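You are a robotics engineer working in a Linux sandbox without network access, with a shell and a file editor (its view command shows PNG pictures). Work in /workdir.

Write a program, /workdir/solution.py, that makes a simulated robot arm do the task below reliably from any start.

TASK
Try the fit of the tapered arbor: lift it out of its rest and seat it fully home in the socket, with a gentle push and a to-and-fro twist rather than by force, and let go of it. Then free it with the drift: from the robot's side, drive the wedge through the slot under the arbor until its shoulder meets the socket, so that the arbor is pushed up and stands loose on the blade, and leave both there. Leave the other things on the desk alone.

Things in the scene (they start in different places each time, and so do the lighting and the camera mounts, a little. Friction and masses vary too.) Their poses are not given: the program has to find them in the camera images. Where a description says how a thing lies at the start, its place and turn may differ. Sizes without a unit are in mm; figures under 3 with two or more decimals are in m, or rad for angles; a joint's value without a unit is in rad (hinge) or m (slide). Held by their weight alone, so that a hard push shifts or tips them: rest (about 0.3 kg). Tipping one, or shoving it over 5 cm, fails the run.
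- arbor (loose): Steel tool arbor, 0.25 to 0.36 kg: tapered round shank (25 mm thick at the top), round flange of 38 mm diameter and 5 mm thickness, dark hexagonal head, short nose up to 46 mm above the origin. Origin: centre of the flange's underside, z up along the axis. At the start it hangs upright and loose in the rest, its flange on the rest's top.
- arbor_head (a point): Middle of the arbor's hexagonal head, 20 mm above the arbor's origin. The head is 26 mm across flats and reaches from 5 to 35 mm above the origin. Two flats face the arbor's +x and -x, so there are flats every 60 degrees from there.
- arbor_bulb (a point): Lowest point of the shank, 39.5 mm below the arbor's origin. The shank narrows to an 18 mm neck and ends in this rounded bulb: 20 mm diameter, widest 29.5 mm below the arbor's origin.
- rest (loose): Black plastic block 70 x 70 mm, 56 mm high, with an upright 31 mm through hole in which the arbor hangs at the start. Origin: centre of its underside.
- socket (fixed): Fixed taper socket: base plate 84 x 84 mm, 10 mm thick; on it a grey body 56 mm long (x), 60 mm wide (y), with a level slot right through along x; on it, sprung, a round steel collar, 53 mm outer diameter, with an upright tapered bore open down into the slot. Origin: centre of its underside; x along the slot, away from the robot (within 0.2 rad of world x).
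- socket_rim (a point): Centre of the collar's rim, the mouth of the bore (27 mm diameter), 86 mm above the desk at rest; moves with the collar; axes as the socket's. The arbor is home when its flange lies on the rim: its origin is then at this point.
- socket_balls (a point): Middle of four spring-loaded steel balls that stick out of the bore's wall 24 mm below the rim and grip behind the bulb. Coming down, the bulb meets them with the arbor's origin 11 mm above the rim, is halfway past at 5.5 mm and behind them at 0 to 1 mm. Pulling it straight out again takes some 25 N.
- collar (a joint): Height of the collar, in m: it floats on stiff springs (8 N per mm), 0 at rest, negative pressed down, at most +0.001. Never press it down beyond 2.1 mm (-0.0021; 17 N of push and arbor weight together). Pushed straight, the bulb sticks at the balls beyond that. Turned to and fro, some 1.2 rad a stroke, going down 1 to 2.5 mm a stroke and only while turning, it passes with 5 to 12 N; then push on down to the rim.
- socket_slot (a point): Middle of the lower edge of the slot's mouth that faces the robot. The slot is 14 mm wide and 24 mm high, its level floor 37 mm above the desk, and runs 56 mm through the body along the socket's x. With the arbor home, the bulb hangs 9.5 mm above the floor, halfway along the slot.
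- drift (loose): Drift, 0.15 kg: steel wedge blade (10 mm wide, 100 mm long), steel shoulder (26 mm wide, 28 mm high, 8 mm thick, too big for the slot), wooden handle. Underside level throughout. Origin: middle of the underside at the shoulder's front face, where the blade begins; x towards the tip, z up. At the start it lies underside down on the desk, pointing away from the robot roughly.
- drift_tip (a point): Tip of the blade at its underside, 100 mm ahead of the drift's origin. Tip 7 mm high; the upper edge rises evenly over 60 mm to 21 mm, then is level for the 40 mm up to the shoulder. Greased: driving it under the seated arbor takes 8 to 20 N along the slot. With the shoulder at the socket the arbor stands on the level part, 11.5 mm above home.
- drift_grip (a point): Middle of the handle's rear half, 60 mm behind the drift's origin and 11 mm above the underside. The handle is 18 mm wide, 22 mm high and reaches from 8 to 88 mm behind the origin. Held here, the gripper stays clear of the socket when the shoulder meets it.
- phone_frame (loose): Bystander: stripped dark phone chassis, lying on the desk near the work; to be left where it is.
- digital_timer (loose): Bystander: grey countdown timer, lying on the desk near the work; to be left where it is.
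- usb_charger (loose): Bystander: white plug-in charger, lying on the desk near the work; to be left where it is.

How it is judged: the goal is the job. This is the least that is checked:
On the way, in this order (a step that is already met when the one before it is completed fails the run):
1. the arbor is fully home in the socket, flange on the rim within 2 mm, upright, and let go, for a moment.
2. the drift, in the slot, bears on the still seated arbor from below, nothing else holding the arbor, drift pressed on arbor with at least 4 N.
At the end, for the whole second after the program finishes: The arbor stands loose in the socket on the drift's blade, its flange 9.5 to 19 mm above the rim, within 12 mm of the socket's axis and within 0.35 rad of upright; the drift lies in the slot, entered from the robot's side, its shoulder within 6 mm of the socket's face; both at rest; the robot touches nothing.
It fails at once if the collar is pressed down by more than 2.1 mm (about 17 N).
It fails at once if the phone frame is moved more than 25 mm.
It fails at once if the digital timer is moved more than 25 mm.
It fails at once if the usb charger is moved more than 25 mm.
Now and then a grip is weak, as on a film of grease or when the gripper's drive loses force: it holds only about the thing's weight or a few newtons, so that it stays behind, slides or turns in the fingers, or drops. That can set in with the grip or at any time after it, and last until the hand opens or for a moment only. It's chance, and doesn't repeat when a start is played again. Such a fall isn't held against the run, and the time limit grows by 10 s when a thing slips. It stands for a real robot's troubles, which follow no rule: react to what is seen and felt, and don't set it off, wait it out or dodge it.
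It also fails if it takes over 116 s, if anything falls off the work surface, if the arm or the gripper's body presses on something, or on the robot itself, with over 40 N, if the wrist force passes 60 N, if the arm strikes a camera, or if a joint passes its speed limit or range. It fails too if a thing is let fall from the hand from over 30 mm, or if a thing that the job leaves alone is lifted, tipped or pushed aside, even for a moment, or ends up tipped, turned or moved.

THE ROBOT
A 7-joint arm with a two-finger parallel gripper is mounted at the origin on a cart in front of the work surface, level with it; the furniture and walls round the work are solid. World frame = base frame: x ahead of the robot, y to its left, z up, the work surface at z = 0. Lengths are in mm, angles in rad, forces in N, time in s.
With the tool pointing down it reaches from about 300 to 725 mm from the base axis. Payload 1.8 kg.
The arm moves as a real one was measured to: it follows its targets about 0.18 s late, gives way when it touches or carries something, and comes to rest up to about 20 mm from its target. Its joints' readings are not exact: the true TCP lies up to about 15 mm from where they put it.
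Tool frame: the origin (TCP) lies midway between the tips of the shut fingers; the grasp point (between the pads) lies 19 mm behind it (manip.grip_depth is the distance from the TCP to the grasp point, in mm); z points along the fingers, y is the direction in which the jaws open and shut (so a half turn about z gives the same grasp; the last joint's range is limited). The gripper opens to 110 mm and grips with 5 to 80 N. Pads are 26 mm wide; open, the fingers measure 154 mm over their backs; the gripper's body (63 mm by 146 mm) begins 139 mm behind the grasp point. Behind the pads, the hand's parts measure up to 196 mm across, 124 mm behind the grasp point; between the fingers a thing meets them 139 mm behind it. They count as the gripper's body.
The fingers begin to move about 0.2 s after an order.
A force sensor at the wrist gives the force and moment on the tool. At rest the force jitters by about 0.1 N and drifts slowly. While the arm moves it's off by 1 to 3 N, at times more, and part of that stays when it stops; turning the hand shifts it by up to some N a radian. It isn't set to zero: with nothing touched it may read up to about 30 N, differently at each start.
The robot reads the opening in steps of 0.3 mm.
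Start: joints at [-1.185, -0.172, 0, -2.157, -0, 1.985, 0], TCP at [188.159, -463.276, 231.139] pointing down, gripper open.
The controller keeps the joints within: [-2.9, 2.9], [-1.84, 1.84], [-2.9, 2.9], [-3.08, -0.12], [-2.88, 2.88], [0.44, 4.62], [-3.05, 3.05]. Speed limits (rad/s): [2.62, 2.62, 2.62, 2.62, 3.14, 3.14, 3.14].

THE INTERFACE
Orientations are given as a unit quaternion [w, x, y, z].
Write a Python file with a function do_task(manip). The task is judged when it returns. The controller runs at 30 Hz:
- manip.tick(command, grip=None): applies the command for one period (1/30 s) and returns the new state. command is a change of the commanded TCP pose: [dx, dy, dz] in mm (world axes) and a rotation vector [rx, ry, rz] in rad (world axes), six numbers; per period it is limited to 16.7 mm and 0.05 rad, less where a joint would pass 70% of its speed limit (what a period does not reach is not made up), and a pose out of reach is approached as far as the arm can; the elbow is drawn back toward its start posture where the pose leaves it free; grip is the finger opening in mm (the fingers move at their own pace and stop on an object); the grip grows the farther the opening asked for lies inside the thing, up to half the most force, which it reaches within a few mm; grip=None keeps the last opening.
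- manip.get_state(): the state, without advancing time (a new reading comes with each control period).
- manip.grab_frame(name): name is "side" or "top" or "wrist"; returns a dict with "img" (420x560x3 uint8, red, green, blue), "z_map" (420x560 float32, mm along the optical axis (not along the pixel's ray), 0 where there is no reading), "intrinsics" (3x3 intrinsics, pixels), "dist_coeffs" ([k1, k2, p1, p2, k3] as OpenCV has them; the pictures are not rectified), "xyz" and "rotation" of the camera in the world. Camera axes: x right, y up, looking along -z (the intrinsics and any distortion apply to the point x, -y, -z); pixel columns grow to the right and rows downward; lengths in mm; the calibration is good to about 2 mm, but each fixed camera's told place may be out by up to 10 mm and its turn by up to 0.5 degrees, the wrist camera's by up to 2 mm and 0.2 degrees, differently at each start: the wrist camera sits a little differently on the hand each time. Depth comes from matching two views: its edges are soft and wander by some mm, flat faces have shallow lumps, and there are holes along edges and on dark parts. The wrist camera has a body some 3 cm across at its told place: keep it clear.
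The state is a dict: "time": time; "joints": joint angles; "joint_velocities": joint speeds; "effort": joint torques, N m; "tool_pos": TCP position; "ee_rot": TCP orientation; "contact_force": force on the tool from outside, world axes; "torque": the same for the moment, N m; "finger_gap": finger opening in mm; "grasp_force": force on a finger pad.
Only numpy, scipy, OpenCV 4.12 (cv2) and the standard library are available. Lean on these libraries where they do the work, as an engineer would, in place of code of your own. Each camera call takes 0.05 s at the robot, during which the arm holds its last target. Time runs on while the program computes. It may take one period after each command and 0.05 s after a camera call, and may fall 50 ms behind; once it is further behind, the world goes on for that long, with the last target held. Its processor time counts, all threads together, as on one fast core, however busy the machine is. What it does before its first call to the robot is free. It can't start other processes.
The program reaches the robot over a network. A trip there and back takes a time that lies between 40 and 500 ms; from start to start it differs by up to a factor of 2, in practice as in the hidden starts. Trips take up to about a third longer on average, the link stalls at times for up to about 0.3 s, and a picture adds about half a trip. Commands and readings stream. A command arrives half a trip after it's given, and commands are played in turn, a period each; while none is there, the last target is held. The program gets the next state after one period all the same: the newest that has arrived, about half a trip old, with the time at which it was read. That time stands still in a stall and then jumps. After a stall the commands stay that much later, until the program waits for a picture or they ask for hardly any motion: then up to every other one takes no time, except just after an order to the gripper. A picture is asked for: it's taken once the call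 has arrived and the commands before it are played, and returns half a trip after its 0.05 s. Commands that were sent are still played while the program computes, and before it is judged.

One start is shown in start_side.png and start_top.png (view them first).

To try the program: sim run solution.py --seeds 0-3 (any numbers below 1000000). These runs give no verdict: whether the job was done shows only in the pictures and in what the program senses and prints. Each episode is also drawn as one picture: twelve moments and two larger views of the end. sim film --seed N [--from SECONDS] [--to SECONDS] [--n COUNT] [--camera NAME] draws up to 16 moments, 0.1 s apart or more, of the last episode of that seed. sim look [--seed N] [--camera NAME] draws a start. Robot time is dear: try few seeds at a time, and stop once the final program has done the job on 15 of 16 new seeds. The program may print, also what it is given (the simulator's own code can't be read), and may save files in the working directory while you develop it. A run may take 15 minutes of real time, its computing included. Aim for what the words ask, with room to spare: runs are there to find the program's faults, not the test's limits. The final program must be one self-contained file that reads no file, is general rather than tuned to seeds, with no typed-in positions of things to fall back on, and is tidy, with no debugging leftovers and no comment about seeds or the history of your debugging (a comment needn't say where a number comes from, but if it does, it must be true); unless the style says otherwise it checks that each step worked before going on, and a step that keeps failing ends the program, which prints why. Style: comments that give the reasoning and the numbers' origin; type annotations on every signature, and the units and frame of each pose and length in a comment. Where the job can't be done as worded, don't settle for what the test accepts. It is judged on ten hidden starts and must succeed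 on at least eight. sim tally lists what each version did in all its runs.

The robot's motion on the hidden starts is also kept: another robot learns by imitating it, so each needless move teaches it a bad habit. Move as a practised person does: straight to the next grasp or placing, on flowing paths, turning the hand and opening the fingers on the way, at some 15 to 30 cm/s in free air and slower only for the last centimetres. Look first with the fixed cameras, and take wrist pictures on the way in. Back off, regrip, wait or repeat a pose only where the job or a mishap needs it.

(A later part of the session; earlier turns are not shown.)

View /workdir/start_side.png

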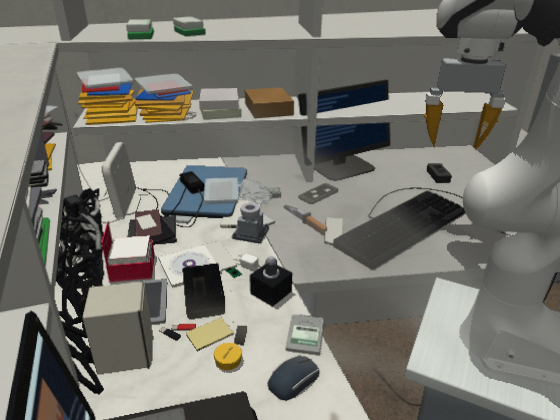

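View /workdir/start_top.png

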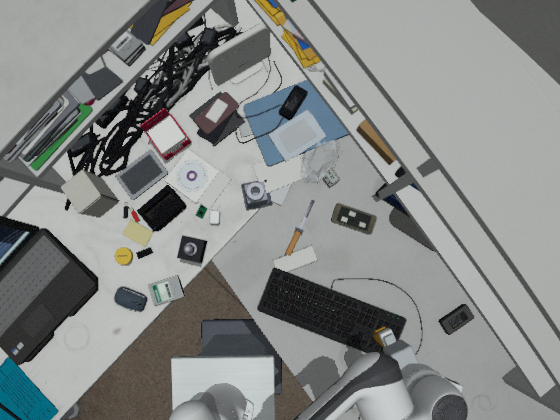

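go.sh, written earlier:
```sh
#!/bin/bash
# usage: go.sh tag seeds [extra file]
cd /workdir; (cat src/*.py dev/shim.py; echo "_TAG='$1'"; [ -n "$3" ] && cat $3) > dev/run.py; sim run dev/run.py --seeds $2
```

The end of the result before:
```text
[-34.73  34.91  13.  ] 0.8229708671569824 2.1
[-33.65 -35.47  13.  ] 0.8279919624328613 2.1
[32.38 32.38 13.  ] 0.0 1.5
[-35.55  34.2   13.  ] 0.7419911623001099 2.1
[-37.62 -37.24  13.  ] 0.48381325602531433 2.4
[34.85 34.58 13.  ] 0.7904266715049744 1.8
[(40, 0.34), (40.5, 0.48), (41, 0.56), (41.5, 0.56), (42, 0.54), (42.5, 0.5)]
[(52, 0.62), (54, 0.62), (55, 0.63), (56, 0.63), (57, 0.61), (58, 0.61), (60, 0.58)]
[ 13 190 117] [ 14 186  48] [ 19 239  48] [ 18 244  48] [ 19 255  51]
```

```bash
cd /workdir; python3 - <<'E'
s=open('src/c_see.py').read()
s=s.replace('''BODY_EDGES = np.vstack([rectangle(-MOUTH, MOUTH, 30, BODY_TOP), rectangle(-42, 42, 42, 10)])''','''# Measured in wrist pictures: the plate's bevelled edge, and the dark sockets of its four screws.
BODY_EDGES = np.vstack([rectangle(-MOUTH, MOUTH, 30, BODY_TOP), rectangle(-41.3, 41.3, 41.3, 10)]
                       + [circle(2.1, 14.5, 16) + [x, y, 0, 0, 0, 0] for x in (-35, 35) for y in (-35, 35)])''')
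s=s.replace("edges = np.vstack([FLANGE_EDGES, hexagon(5), hexagon(35)]) \n","edges = np.vstack([FLANGE_EDGES, HEAD_EDGES])\n")
s=s.replace("(4, 3, 0, 0, 0, 0.012), steps=7)","(4, 3, 0, 0, 0, 0.03), steps=7)")
s=s[:s.index('def measure_mouth')]+'''def measure_mouth(view: View, socket: Pose) -> Pose:
    """The socket's world pose, corrected from a picture of its near side.

    The readings' error changes by several mm between the place over the socket and this one.
    """
    level = upright([*socket.p[:2], 0], socket.yaw)
    edges = view.visible(np.vstack([BODY_EDGES, MOUTH_EDGES]), level)
    pose, support = view.fit(edges, level, (11, 11, 0, 0, 0, 0), steps=21)
    print("support", support) #DEV
    if support < 0.25:
        raise Failure("the wrist camera does not show the slot")
    return pose


def shoulder_gap(view: View, slot: Pose) -> Optional[float]:
    """Distance (mm) from the drift's shoulder to the slot's mouth (world pose); None if it is not in there."""
    x, y, z = slot.local(view.points[view.orange()]).T
    handle = x[(np.abs(y) < 6) & (np.abs(z - 22) < 9) & (x > -150)]
    # The handle ends 8 mm behind the shoulder's face.
    return float(-8 - np.percentile(handle, 99.5)) if len(handle) > 100 else None
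'''
open('src/c_see.py','w').write(s)
E
dev/go.sh c 1-4
```

```text
seed 1: ran (35.78 s, 0.34 s of it while the program computed)
  peaks (forces smoothed over 0.04 s; joint_speed as a share of its limit): {'wrist_N': 18.65, 'joint_speed': 0.4}
  printed:
    grip 23.715 [-0.27 -0.43  1.53  0.    0.    0.02]
    held [-0.43  0.    7.47] [ 0.31 -1.34  7.53] [662.84 -73.65  -0.62] 0.17599999999999996
    0 11.3 7.6 2.8 8.5 [0.6 0.3 2.3]
    1 9.7 7.6 7.6 8.5 [0.6 1.2 8.8]
    2 8.6 7.6 7.9 8.5 [ 0.4 -0.   8.3]
    3 6.0 7.6 8.6 8.5 [1.2 0.1 6.9]
    4 0.9 7.6 9.5 8.5 [ 1.1 -0.4  6.1]
    5 0.9 7.6 9.7 8.5 [ 1.3 -0.6  5.9]
    nose [ 2.22 -0.19 -0.72]
    drift 15.81 [-0.93  1.55  1.19  0.   -0.   -0.  ]
    held [ 0.09 -1.53 -0.44  0.53 -5.19 -2.59]
    support 0.4908375144004822
    mouth [0.2  5.17 0.62 0.   0.   0.  ]
    entry 1.3364396824858948 3.9886609497705834
    driven 100.97694216961543 -0.8843446060609017 13.961923287628737 9.1968975716895 142 True
    The shoulder is 0 mm short; pushing on.
    driven 100.27745337331483 -0.33392123525475625 7.296107194924606 1.2198373827086382 24 True
    The shoulder is 2 mm short; pushing on.
    driven 98.35331290045765 -0.30646909118964033 7.7537332330353355 2.047713591416114 25 True
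    The shoulder is 1 mm short; pushing on.
    driven 99.14631155158587 -0.14319207089079108 7.385693812795982 2.1866418125715175 25 True
    Stopped: the drift's shoulder does not reach the socket.
    data/r_c_493833.pkl
seed 2: ran (32.1 s, 0.19 s of it while the program computed)
  peaks (forces smoothed over 0.04 s; joint_speed as a share of its limit): {'wrist_N': 17.89, 'joint_speed': 0.52}
  printed:
    grip 23.715 [ 0.28 -0.11  0.06  0.    0.   -0.  ]
    held [0.26 0.   8.94] [ 1.17 -0.07  8.76] [ 641.11 -124.34    0.29] -0.17064000000000001
    0 11.8 7.6 2.8 8.5 [-0.2 -0.1  2.4]
    1 8.2 7.6 7.9 8.5 [0.2 0.3 7. ]
    2 6.8 7.6 8.7 8.5 [0.5 0.1 8.2]
    3 5.1 7.6 9.2 8.5 [0.4 0.2 7.6]
    4 2.6 7.6 8.6 8.5 [ 0.1 -0.5  6.4]
    5 -0.4 7.6 9.6 8.5 [1.1 0.9 5.1]
    nose [1.9  0.4  0.22]
    drift 16.065 [-1.17  0.66  1.27 -0.    0.   -0.  ]
    held [  0.46   0.65  -0.64   2.37  -5.66 -11.52]
    support 0.6586825847625732
    mouth [ 2.14  6.33 -0.29  0.    0.    0.  ]
    entry 1.5196880041023453 4.475037466066929
    driven 100.48040286740357 -0.9639171898483931 14.388107124043065 7.375980178640842 148 True
    Done: the arbor stands 12.2 mm above home, the shoulder 1.8 mm from the socket.
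    data/r_c_483612.pkl
seed 3: ran (30.07 s, 0.28 s of it while the program computed)
  peaks (forces smoothed over 0.04 s; joint_speed as a share of its limit): {'wrist_N': 16.56, 'joint_speed': 0.48}
  printed:
    grip 23.715 [ 0.07 -0.57  1.06  0.    0.    0.01]
    held [-0.11  0.    7.94] [1.03 0.21 7.07] [ 659.33 -153.9    -0.06] 0.021440000000000018
    0 11.6 7.6 2.8 8.5 [-0.8  0.3  2.3]
    1 9.7 7.6 7.0 8.5 [-0.3 -0.   8.1]
    2 8.4 7.6 7.5 8.5 [ 0.3 -0.3  7.9]
    3 4.9 7.6 9.1 8.5 [ 0.3 -0.9  7.4]
    4 1.0 7.6 9.3 8.5 [-1.6 -0.1  9.5]
    nose [ 1.59 -0.31  0.04]
    drift 15.81 [-0.6   0.33  1.55 -0.    0.    0.  ]
    held [ 0.25  0.05 -0.6   1.41 -2.47 -6.9 ]
    support 0.6494402885437012
    mouth [1.5  5.2  0.06 0.   0.   0.  ]
    entry 1.0681861279328102 3.894998060131158
    driven 100.6541059662391 -0.9220163123649479 12.109212916794498 7.817200012694522 149 True
    Done: the arbor stands 11.7 mm above home, the shoulder 0.9 mm from the socket.
    data/r_c_498397.pkl
seed 4: ran (31.69 s, 0.35 s of it while the program computed)
  peaks (forces smoothed over 0.04 s; joint_speed as a share of its limit): {'wrist_N': 18.04, 'joint_speed': 0.4}
  printed:
    grip 24.48 [-0.2  -1.08  1.38  0.    0.    0.01]
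    held [-0.51  0.    7.62] [ 1.29 -0.23  7.43] [671.22 -72.93  -1.24] -0.18888
    0 11.9 7.6 2.8 8.5 [-1.  -0.4  2.4]
    1 10.2 7.6 6.8 8.5 [-0.2 -0.5  8.2]
    2 9.1 7.6 7.6 8.5 [-0.7  0.1  8.3]
    3 6.0 7.6 8.8 8.5 [ 0.3 -1.2  8. ]
    4 1.3 7.6 9.7 8.5 [ 1.8 -0.9  6. ]
    nose [ 1.21 -1.78  0.62]
    drift 15.81 [-0.82  1.14  0.99  0.    0.   -0.  ]
    held [  0.37   0.25  -0.74   2.61  -3.4  -12.78]
    support 0.6481263041496277
    mouth [ 2.05  4.87  1.24  0.    0.   -0.  ]
    entry 1.2318756798520427 4.08274742378503
    driven 100.44038782217667 -1.161490468109493 13.993775844209893 6.011404352627674 145 True
    Done: the arbor stands 11.6 mm above home, the shoulder 1.8 mm from the socket.
    data/r_c_496844.pkl
seed 1 drawn, picture: /workdir/pics/film_10_1.png
seed 2 drawn, picture: /workdir/pics/film_10_2.png
seed 3 drawn, picture: /workdir/pics/film_10_3.png
seed 4 drawn, picture: /workdir/pics/film_10_4.png
4 run
```

```bash
cd /workdir; python3 dev/frames.py data/r_c_493833.pkl; python3 dev/pl.py data/r_c_493833.pkl; cat > dev/t4.py <<'E'
from lib import *
for fn in sorted(glob.glob('data/r_c_*')):
    log,fr=pickle.load(open(fn,'rb'));v=view(fr[6][2]);so=S.measure_socket(view(fr[2][2]),S.spot_socket(S.survey(fr[0][2])));so=S.measure_mouth(view(fr[5][2]),so);rim=so.at([0,0,86])
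    for r in (20,26,32): print(r,so.local(S.find_nose(v,rim,r,124,157))-[0,0,132])
    i=fr[5][1];slot=so@S.SLOT;h=S.measure_held_drift(view(fr[5][2]),S.HANDLE_GRASP.inverse())
    for l in log[i:i+56:5]:
        f=lambda k:slot.inverse()@S.Pose(*l[k])@h@S.TIP
        print('%.2f'%l['time'],f('goal').p,f('pose').p,'%.3f'%f('pose').yaw,l['trim']*[1,1,1,1e3,1e3,1e3],l['slide'][[0,2,4,6]],(l['joints']-log[i]['joints'])[[0,2,4,6]]*1e3,l['joints'][2].round(3))
E
python3 dev/t4.py
```

View /workdir/pics/m.png

View /workdir/pics/p.png

```text
[('top', np.float64(0.4)), ('wrist', np.float64(3.6)), ('wrist', np.float64(7.2)), ('wrist', np.float64(15.8)), ('wrist', np.float64(18.2)), ('wrist', np.float64(21.9)), ('wrist', np.float64(27.5)), ('wrist', np.float64(29.9)), ('wrist', np.float64(32.3))]
support 0.6586825847625732
20 [-15.09  -0.81  12.48]
26 [-16.94  -0.86  12.23]
32 [-16.94  -0.86  12.23]
23.48 [-21.71  -6.15   2.25] [-22.39  -4.24   1.47] 0.012 [-0.57  1.52  0.03 -1.04  2.4  -3.32] [ 1. -1. -1.  1.] [0. 0. 0. 0.] 0.315
23.62 [-19.04  -3.33   2.64] [-21.62  -4.12   1.25] 0.011 [-0.66  1.11  0.17 -1.65  2.01 -3.17] [ 1. -1. -1.  1.] [ 0.01 -0.03 -0.05  0.42] 0.314
23.79 [-14.71  -0.08   3.09] [-21.51  -4.17   1.34] 0.010 [-0.79  0.71  0.28 -2.28  1.67 -2.97] [ 1. -1. -1.  1.] [-0.   -0.02  0.01  0.5 ] 0.315
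23.94 [-10.38  -0.05   3.1 ] [-20.64  -3.95   1.95] 0.010 [-0.8   0.55  0.34 -2.67  1.44 -2.94] [ 1. -1. -1.  1.] [ 2.71 -1.37 -4.64  6.26] 0.313
24.14 [-6.04 -0.05  3.1 ] [-16.17  -0.57   3.83] 0.004 [-0.8   0.55  0.33 -2.67  1.44 -2.94] [ 1. -1. -1.  1.] [ 20.01  -9.91 -15.8   32.35] 0.305
24.30 [-1.71 -0.05  3.1 ] [-13.83   0.46   3.81] 0.000 [-0.8   0.53  0.29 -2.67  1.46 -2.94] [ 1. -1. -1.  1.] [ 31.59 -21.21 -28.63  47.75] 0.293
24.45 [ 1.49 -0.05  3.1 ] [-9.54  0.94  3.77] -0.001 [-0.8   0.48  0.22 -2.54  1.58 -2.91] [ 1. -1. -1.  1.] [ 41.52 -32.57 -41.13  58.09] 0.282
24.59 [ 3.16 -0.05  3.1 ] [-5.38  1.39  4.09] -0.000 [-0.8   0.37  0.11 -2.37  1.95 -2.89] [ 1. -1. -1.  1.] [ 50.92 -43.71 -52.11  66.18] 0.271
24.80 [ 6.69 -0.05  3.1 ] [0.12 1.47 4.07] -0.000 [-0.8   0.25  0.   -2.22  2.53 -2.91] [ 1. -1. -1.  1.] [ 64.07 -60.05 -67.21  76.68] 0.254
24.98 [11.02 -0.05  2.47] [3.08 1.25 3.44] -0.000 [-0.8   0.14 -0.03 -2.16  3.07 -2.91] [ 1. -1. -1.  1.] [ 75.72 -73.88 -75.07  81.72] 0.241
25.06 [15.36 -0.05  1.61] [4.63 1.19 3.39] -0.000 [-0.8   0.01 -0.01 -2.13  3.57 -2.93] [ 1. -1. -1.  1.] [ 81.28 -80.15 -78.47  83.93] 0.234
25.27 [20.49 -0.05  0.58] [8.44 1.14 3.75] -0.000 [-0.8  -0.06 -0.01 -2.12  3.77 -2.93] [ 1. -1. -1.  1.] [ 94.53 -95.41 -90.03  92.28] 0.219
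support 0.4908375144004822
20 [-12.59  -2.03   7.6 ]
26 [-12.84  -2.13   7.55]
32 [-12.84  -2.13   7.55]
21.89 [-22.31  -3.42   2.54] [-22.55  -4.17   2.27] -0.002 [-1.32  1.19 -0.07  0.3   4.12 -2.51] [ 1.   -0.86 -1.    1.  ] [0. 0. 0. 0.] 0.07
22.06 [-19.64  -1.9    2.81] [-22.44  -4.06   1.77] -0.002 [-1.33  1.25  0.08 -0.48  3.78 -1.88] [ 1.   -0.96  1.    1.  ] [ 0.03 -0.02 -0.14 -0.  ] 0.07
22.22 [-15.31  -0.17   3.13] [-22.24  -4.13   1.93] -0.001 [-1.34  1.33  0.21 -1.23  3.47 -1.27] [ 1.   -0.86  0.94  1.  ] [ 0.25 -0.02 -0.45  0.04] 0.07
22.36 [-10.97  -0.15   3.13] [-20.54  -3.29   2.54] -0.000 [-1.34  1.34  0.23 -1.56  3.4  -1.12] [ 1. -1. -1.  1.] [ 4.37 -0.02 -0.46  2.86] 0.07
22.54 [-6.64 -0.15  3.13] [-16.3   -0.97   3.25] -0.000 [-1.34  1.34  0.23 -1.56  3.4  -1.12] [ 1. -1. -1.  1.] [12.57 -0.01 -0.43 10.34] 0.07
22.73 [-2.31 -0.15  3.13] [-12.05   0.17   3.33] -0.001 [-1.34  1.34  0.22 -1.57  3.4  -1.18] [ 1. -1. -1.  1.] [17.65 -0.02 -0.57 16.14] 0.07
22.91 [ 2.03 -0.15  3.13] [-7.48  0.5   3.63] -0.001 [-1.34  1.34  0.14 -1.69  3.44 -1.37] [ 1. -1. -1.  1.] [22.3  -0.02 -3.29 23.26] 0.07
23.05 [ 6.09 -0.15  3.13] [-2.97  0.88  3.65] -0.001 [-1.34  1.26  0.05 -1.87  3.7  -1.6 ] [ 1. -1. -1.  1.] [25.72 -0.   -6.67 29.68] 0.07
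23.23 [10.43 -0.15  2.58] [2.   1.24 3.55] -0.001 [-1.34  1.1  -0.01 -2.09  4.   -1.85] [ 1. -1. -1.  1.] [ 30.15  -0.53 -11.84  38.28] 0.069
23.40 [14.89 -0.15  1.69] [6.16 1.2  3.48] -0.001 [-1.34  0.93 -0.04 -2.25  4.22 -2.05] [ 1. -1. -1.  1.] [ 34.63  -2.19 -16.74  45.71] 0.068
23.57 [21.69 -0.15  0.33] [10.01  1.05  3.11] -0.001 [-1.34  0.93 -0.04 -2.25  4.22 -2.05] [ 1. -1. -1.  1.] [ 39.17  -4.05 -21.75  53.23] 0.066
23.73 [29.19 -0.15 -0.87] [14.09  0.74  2.46] -0.001 [-1.34  0.93 -0.04 -2.25  4.22 -2.05] [ 1. -1. -1.  1.] [ 43.39  -5.55 -26.03  59.83] 0.064
support 0.6481263041496277
20 [-15.21  -1.28  11.87]
26 [-17.24  -1.53  11.55]
32 [-17.24  -1.53  11.55]
23.10 [-21.95  -4.25   1.39] [-22.27  -2.4    0.86] 0.013 [-1.29  1.29  0.28  0.45  3.28 -2.39] [ 1. -1. -1.  1.] [0. 0. 0. 0.] 0.271
23.27 [-19.28  -2.33   2.21] [-21.93  -2.17   0.75] 0.013 [-1.39  0.9   0.37 -0.24  3.13 -2.45] [ 1. -1. -1.  1.] [ 0.   -0.02  0.01 -0.01] 0.271
23.41 [-14.95  -0.12   3.16] [-21.94  -2.18   0.73] 0.013 [-1.49  0.52  0.46 -0.94  2.99 -2.51] [ 1. -1. -1.  1.] [-0.    0.01  0.06 -0.03] 0.271
23.61 [-10.61  -0.09   3.17] [-21.16  -1.84   1.33] 0.013 [-1.5   0.32  0.53 -1.33  2.9  -2.57] [ 1. -1. -1.  1.] [ 4.5  -3.43 -4.56  6.1 ] 0.267
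23.77 [-6.28 -0.09  3.17] [-17.76  -0.09   3.35] 0.007 [-1.5   0.32  0.42 -1.33  2.9  -2.57] [ 1. -1. -1.  1.] [ 16.57 -11.94 -12.9   24.4 ] 0.259
23.93 [-1.95 -0.09  3.17] [-14.55   0.33   3.71] 0.000 [-1.5   0.28  0.26 -1.33  2.9  -2.57] [ 1. -1. -1.  1.] [ 27.63 -23.79 -21.23  36.37] 0.247
24.07 [ 2.39 -0.09  3.17] [-11.26   0.5    3.78] -0.000 [-1.5   0.28  0.15 -1.29  2.9  -2.58] [ 1. -1. -1.  1.] [ 36.03 -33.71 -26.83  40.3 ] 0.237
24.22 [ 6.45 -0.09  3.17] [-7.32  1.12  4.05] -0.000 [-1.5   0.19  0.02 -1.28  3.09 -2.64] [ 1. -1. -1.  1.] [ 45.14 -44.16 -32.55  43.73] 0.227
24.36 [10.79 -0.09  2.58] [-3.5   1.32  4.  ] -0.000 [-1.5   0.05 -0.09 -1.32  3.43 -2.74] [ 1. -1. -1.  1.] [ 53.85 -54.82 -38.44  46.83] 0.216
24.59 [15.12 -0.09  1.71] [2.53 1.12 3.68] -0.000 [-1.5  -0.09 -0.17 -1.37  3.77 -2.83] [ 1. -1. -1.  1.] [ 67.45 -71.82 -46.51  50.36] 0.199
24.69 [19.45 -0.09  0.85] [5.01 1.09 3.57] -0.000 [-1.5  -0.2  -0.21 -1.43  4.09 -2.91] [ 1. -1. -1.  1.] [ 73.21 -78.84 -49.48  51.66] 0.192
24.94 [25.75 -0.09 -0.41] [11.45  0.89  2.92] -0.000 [-1.5  -0.2  -0.21 -1.43  4.09 -2.91] [ 1.   -1.   -1.    0.98] [ 86.92 -95.66 -57.27  55.18] 0.175
support 0.6494402885437012
20 [-15.62   1.42  12.03]
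26 [-17.87   1.52  11.73]
32 [-17.87   1.52  11.73]
21.59 [-22.41  -4.57   2.41] [-22.29  -3.89   2.14] 0.006 [-0.95  1.49 -0.09 -1.28  3.05 -3.26] [ 1. -1. -1.  1.] [0. 0. 0. 0.] 0.129
21.76 [-19.75  -2.48   2.8 ] [-22.04  -4.07   1.59] 0.005 [-1.04  1.3   0.12 -1.48  3.   -2.98] [ 1.   -0.96  1.    1.  ] [ 0.02 -0.   -0.04  0.33] 0.129
21.93 [-15.41  -0.07   3.25] [-21.64  -4.2    1.93] 0.005 [-1.11  1.21  0.28 -1.6   3.   -2.74] [ 1.   -1.    0.96  1.  ] [ 0.29 -0.03 -0.06  0.92] 0.129
22.10 [-11.08  -0.05   3.25] [-19.22  -2.59   2.78] 0.004 [-1.11  1.21  0.29 -1.6   3.   -2.74] [ 1. -1. -1.  1.] [ 7.48 -0.    1.02  8.2 ] 0.129
22.23 [-6.74 -0.05  3.25] [-16.37  -0.52   3.37] 0.002 [-1.11  1.21  0.29 -1.57  3.   -2.74] [ 1. -1. -1.  1.] [14.82 -1.33  3.06 14.14] 0.128
22.39 [-2.41 -0.05  3.25] [-11.94   0.57   3.71] -0.000 [-1.11  1.15  0.25 -1.35  3.02 -2.75] [ 1. -1. -1.  1.] [22.13 -4.76  3.04 19.81] 0.125
22.57 [ 0.26 -0.05  3.25] [-8.05  0.93  3.97] -0.001 [-1.11  0.97  0.14 -1.22  3.35 -2.8 ] [ 1. -1. -1.  1.] [29.03 -8.53  1.54 24.8 ] 0.121
22.73 [ 1.92 -0.05  3.25] [-3.45  1.14  3.9 ] -0.001 [-1.11  0.71  0.05 -1.29  3.88 -2.8 ] [ 1. -1. -1.  1.] [ 36.47 -13.52  -3.08  31.49] 0.116
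22.93 [ 3.72 -0.05  3.25] [0.32 1.02 3.65] -0.001 [-1.11  0.42 -0.02 -1.44  4.39 -2.78] [ 1. -1. -1.  1.] [ 44.18 -19.61  -7.72  37.52] 0.11
23.06 [ 7.66 -0.05  3.25] [2.05 0.84 3.36] -0.001 [-1.11  0.18 -0.01 -1.67  4.79 -2.74] [ 1. -1. -1.  1.] [ 48.95 -23.95 -10.06  40.08] 0.105
23.24 [11.99 -0.05  2.45] [3.94 0.53 3.32] -0.001 [-1.11  0.    0.02 -1.87  5.13 -2.7 ] [ 1. -1. -1.  1.] [ 55.12 -29.58 -13.27  43.43] 0.1
23.42 [16.46 -0.05  1.56] [6.57 0.32 3.56] -0.001 [-1.11 -0.07  0.02 -1.98  5.35 -2.69] [ 1. -1. -1.  1.] [ 61.09 -34.12 -17.97  49.01] 0.095
```

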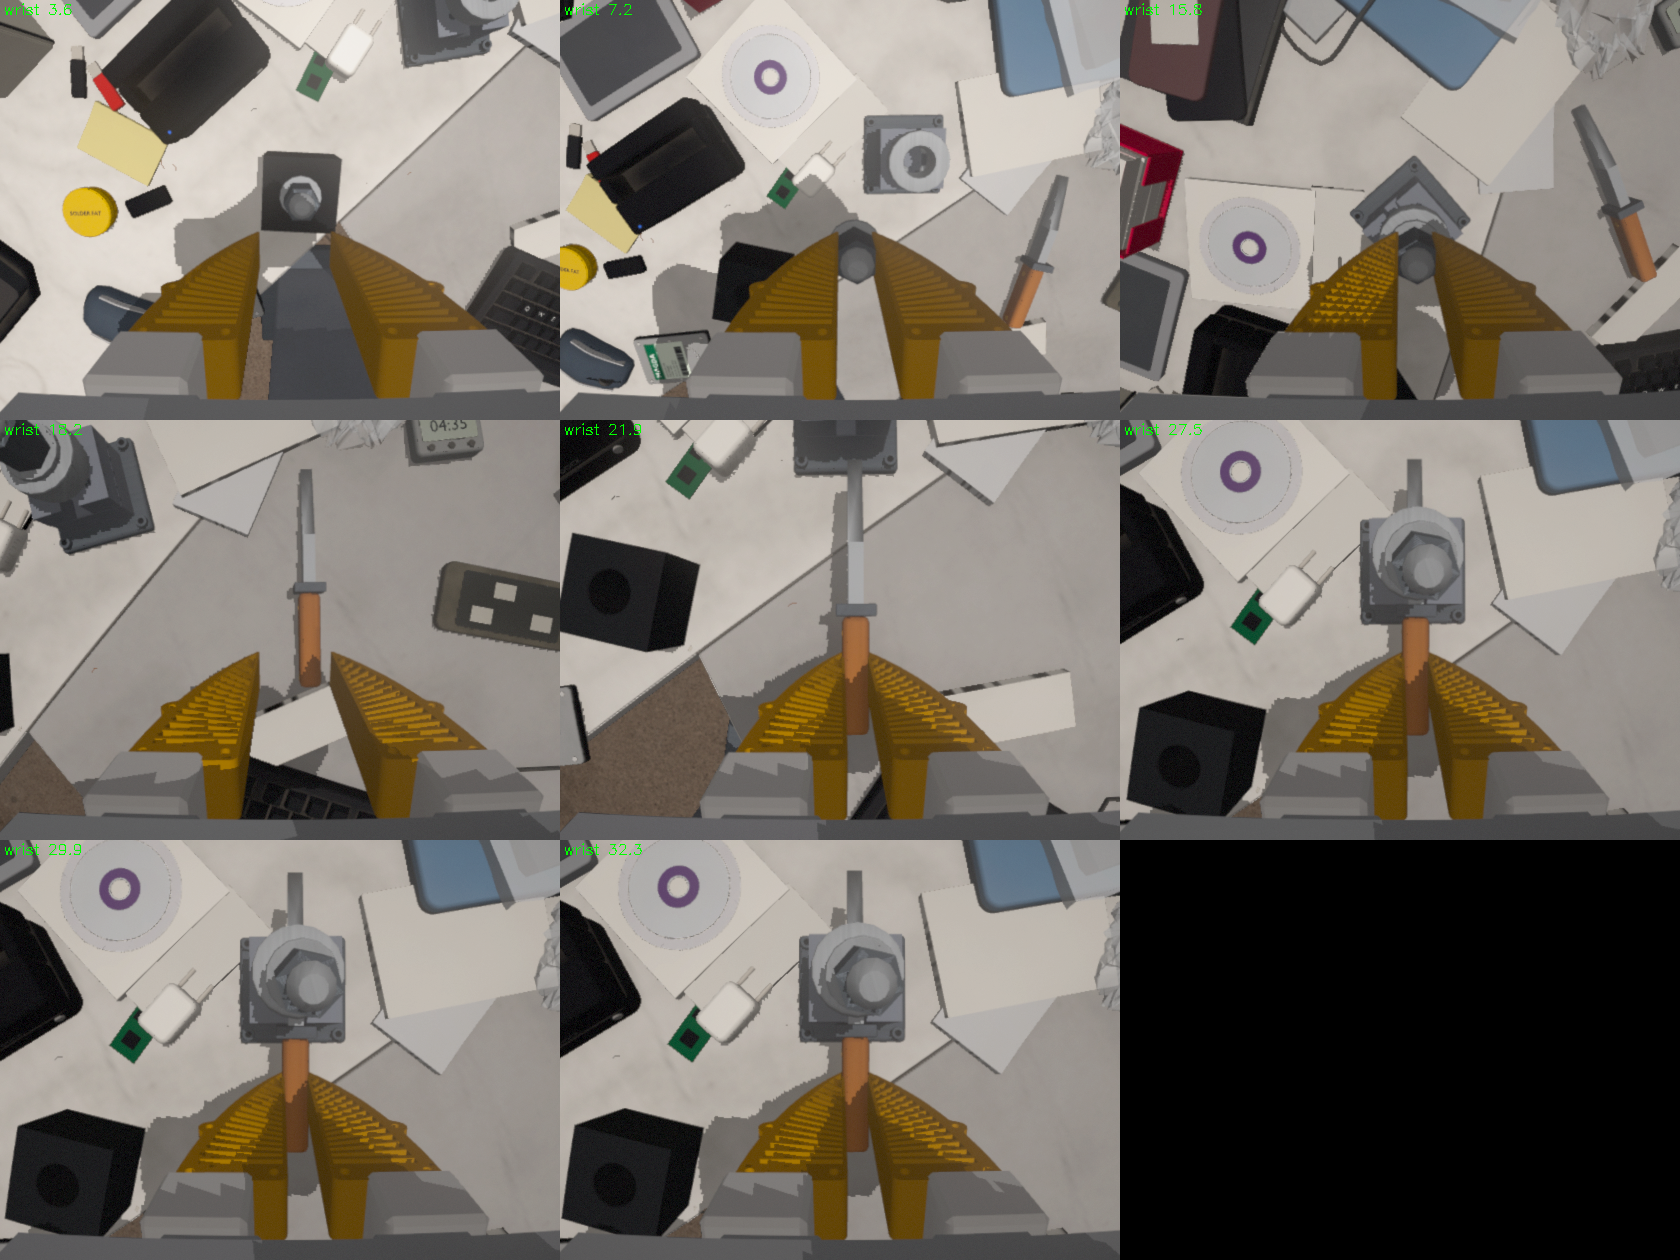

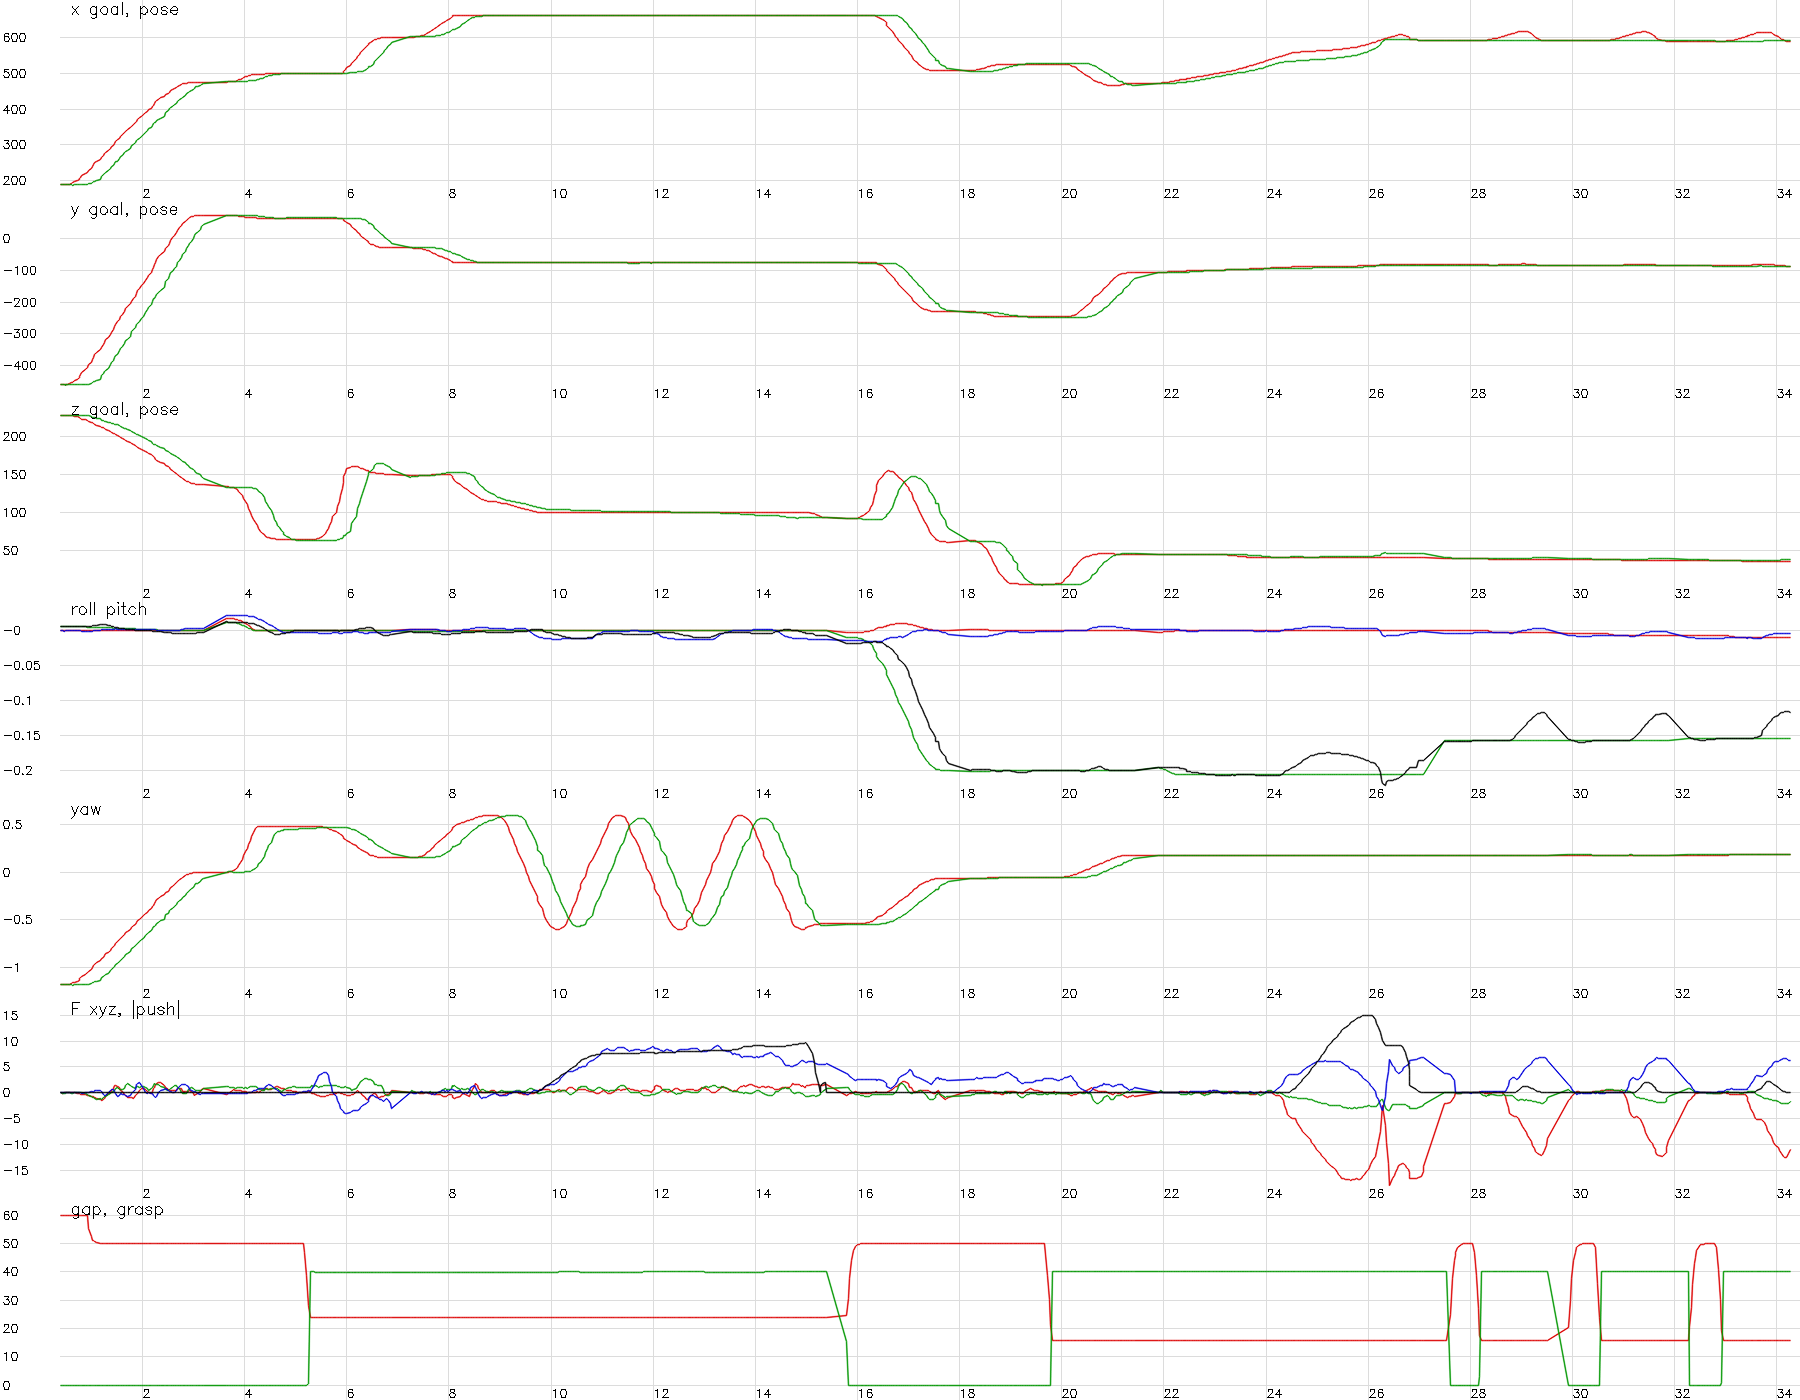

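```bash
cd /workdir; python3 - <<'E'
s=open('src/c_see.py').read()
a=s.index('def desk_level');b=s.index('def line(')
s=s[:a]+'''def desk_level(frame: dict, camera: Pose, pivot: Array) -> tuple[Array, float]:
    """The turn about pivot (mm) that levels the desk, and the desk's told height (mm) there.

    camera and pivot are as told. Papers and clutter lie on the desk but nothing lies in it,
    so the desk is the plane with many points on it and few just below it.
    """
    points = camera.at(camera_points(frame)[::6, ::6].reshape(-1, 3))
    points = points[(np.abs(points[:, 2]) < 30) & (np.linalg.norm(points[:, :2] - pivot[:2], axis=1) < 600)]
    if len(points) < 300:
        raise Failure("the desk is not in the picture")
    basis, heights = np.c_[points[:, :2] - pivot[:2], np.ones(len(points))], points[:, 2]
    noise = max(0.8, (camera.p[2] / 650) ** 2)  # mm; stereo noise grows with the distance squared
    triples = np.random.default_rng(0).integers(len(points), size=(300, 3))
    planes = (np.linalg.pinv(basis[triples]) @ heights[triples][..., None])[..., 0]
    above = heights - planes @ basis.T
    votes = (np.abs(above) < noise).sum(axis=1) - 3 * (above < -2 * noise).sum(axis=1)
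    plane = planes[np.argmax(votes)]
    for _ in range(4):
        near = np.abs(basis @ plane - heights) < 1.3 * noise
        plane = np.linalg.lstsq(basis[near], heights[near], rcond=None)[0]
    return turn([-plane[1], plane[0], 0]), float(plane[2])


'''+s[b:]
open('src/c_see.py','w').write(s)
E
cat > dev/t5.py <<'E'
from lib import *
from fake import mass
for fn in sorted(glob.glob('data/r_[bc]_*')):
    log,fr=pickle.load(open(fn,'rb'));out=[]
    for n,i,f in fr[1:8]:
        cam=S.Pose(np.array(f['xyz']),q2R(f['rotation']));hand=cam@S.MOUNT.inverse();t,h=S.desk_level(f,cam,hand.p)
        r=S.turn([0,0,-np.arctan2(hand.p[1],hand.p[0])])@Ro.from_matrix(t).as_rotvec();out.append('%5.1f %5.1f %4.1f'%(r[0]*1e3,r[1]*1e3,h))
    print(' | '.join(out))
    top=S.survey(fr[0][2]);print('   ',S.spot_rest(top),S.spot_socket(top),S.spot_drift(top).p)
A=[[] for j in range(7)];b=[[] for j in range(7)]
for fn in sorted(glob.glob('data/r_[bc]_*')):
    log,fr=pickle.load(open(fn,'rb'));t=np.array([l['time'] for l in log]);k=np.r_[True,np.diff(t)>0];log=[l for l,x in zip(log,k) if x];t=t[k]
    dq=np.array([l['joint_velocities'] for l in log]);
    for i in range(3,len(log)-3):
        l=log[i]
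        if t[i+2]-t[i-2]>.2 or np.linalg.norm(l['F'])>4.5 and l['grasp_force']>0 : continue
        if l['grasp_force']>0 and (l['finger_gap']>20 or np.linalg.norm(l['F'])>2 or l['pose'][0][2]<30): continue
        dd=(dq[i+2]-dq[i-2])/(t[i+2]-t[i-2])
        if abs(dd[:6]).max()>.6: continue
        q=l['joints'];Y=gravreg(q);tau=l['effort']-mass(q)@dd
        for j in range(7):
            if abs(dq[i-1:i+2,j]).min()>.015:
                row=np.zeros(21+28+1);row[j]=np.sign(dq[i,j]);row[7+j]=dq[i,j];row[14+j]=1;row[21:49]=Y[j];row[49]=jac(q)[0][2,j]*(l['grasp_force']>0);A[j].append(row);b[j].append(tau[j])
AA=np.vstack([np.array(a) for a in A]);bb=np.concatenate(b);c=np.linalg.lstsq(AA,bb,rcond=1e-6)[0]
print('f',c[:7],'\nvisc',c[7:14],'\nbias',c[14:21],c[49],[len(x) for x in b],[round((np.array(A[j])@c-b[j]).std(),2) for j in range(7)])
for j in range(7):
    a=np.array(A[j]);r=b[j]-a[:,14:]@c[14:];v=a[:,7+j]
    print(j+1,[round(float(np.median(r[(v>lo)&(v<hi)])),2) if ((v>lo)&(v<hi)).sum()>4 else None for lo,hi in zip([-2,-.3,-.12,-.05,0,.05,.12,.3],[-.3,-.12,-.05,0,.05,.12,.3,2])])
E
python3 dev/t5.py
```

```text
 18.2  11.1  4.7 |  18.5  12.1  6.5 |  19.0  11.4  6.5 |  14.5   7.3  5.0 |   8.4  11.2  4.7 |   9.9  11.9  5.8 |  11.6  12.0  5.7
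    [519.93 132.05   0.  ] [ 674.89 -128.63    0.  ] [ 547.19 -310.41    0.  ]
 22.5  10.3  0.2 |  21.2  13.9  1.6 |  22.0  14.1  2.2 |  15.7   9.6  0.6 |  11.9  11.2  0.8 |  12.8  12.9  1.8
    [498.19 126.49   0.  ] [ 649.83 -111.17    0.  ] [ 509.12 -262.75    0.  ]
 19.6   9.6  3.3 |  20.4  12.4  4.6 |  19.7  13.1  5.3 |  12.5   9.8  4.1 |  11.1   9.8  3.5 |  13.0  10.4  4.4 |  13.3  11.2  4.4
    [487.9  80.6   0. ] [657.58 -49.04   0.  ] [ 560.36 -232.68    0.  ]
 19.8   9.6  0.1 |  20.5  11.0  1.6 |  19.5  11.7  2.5 |  14.5   8.7  1.3 |   9.9  10.7  1.1 |  11.1  12.7  2.2
    [487.03 117.51   0.  ] [661.77 -57.64   0.  ] [ 547.76 -280.75    0.  ]
 19.0  10.5  2.7 |  20.0  12.0  4.3 |  19.0  12.6  5.0 |  15.8   7.0  3.5 |  10.8   9.5  3.4 |  12.4  10.8  4.4
    [503.77  73.2    0.  ] [ 660.47 -152.34    0.  ] [ 527.57 -309.05    0.  ]
f [0.82 0.88 0.6  0.92 0.73 0.72 0.44] 
visc [ 0.38  0.66 -0.96  0.14 -0.02  0.02  0.12] 
bias [ -0.07 -12.31  -0.01   9.27   0.06  11.06  -0.02] 1.432128423412917 [671, 592, 585, 534, 501, 375, 498] [np.float64(0.2), np.float64(0.14), np.float64(0.17), np.float64(0.12), np.float64(0.05), np.float64(0.08), np.float64(0.06)]
1 [None, -0.92, -0.9, -0.87, 0.82, 0.85, 0.89, 1.05]
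2 [-1.1, -0.98, -0.89, None, 0.89, 0.9, 1.01, 1.15]
3 [None, -0.36, -0.55, -0.59, 0.43, 0.45, 0.38, None]
4 [-0.98, -0.96, -0.95, None, 0.92, 0.92, 0.92, 0.94]
5 [None, -0.7, -0.74, -0.73, 0.73, 0.71, 0.72, None]
6 [None, -0.89, -0.44, -0.85, 0.7, 0.71, 0.72, 0.74]
7 [-0.43, -0.43, -0.44, -0.46, 0.46, 0.43, 0.42, None]
```

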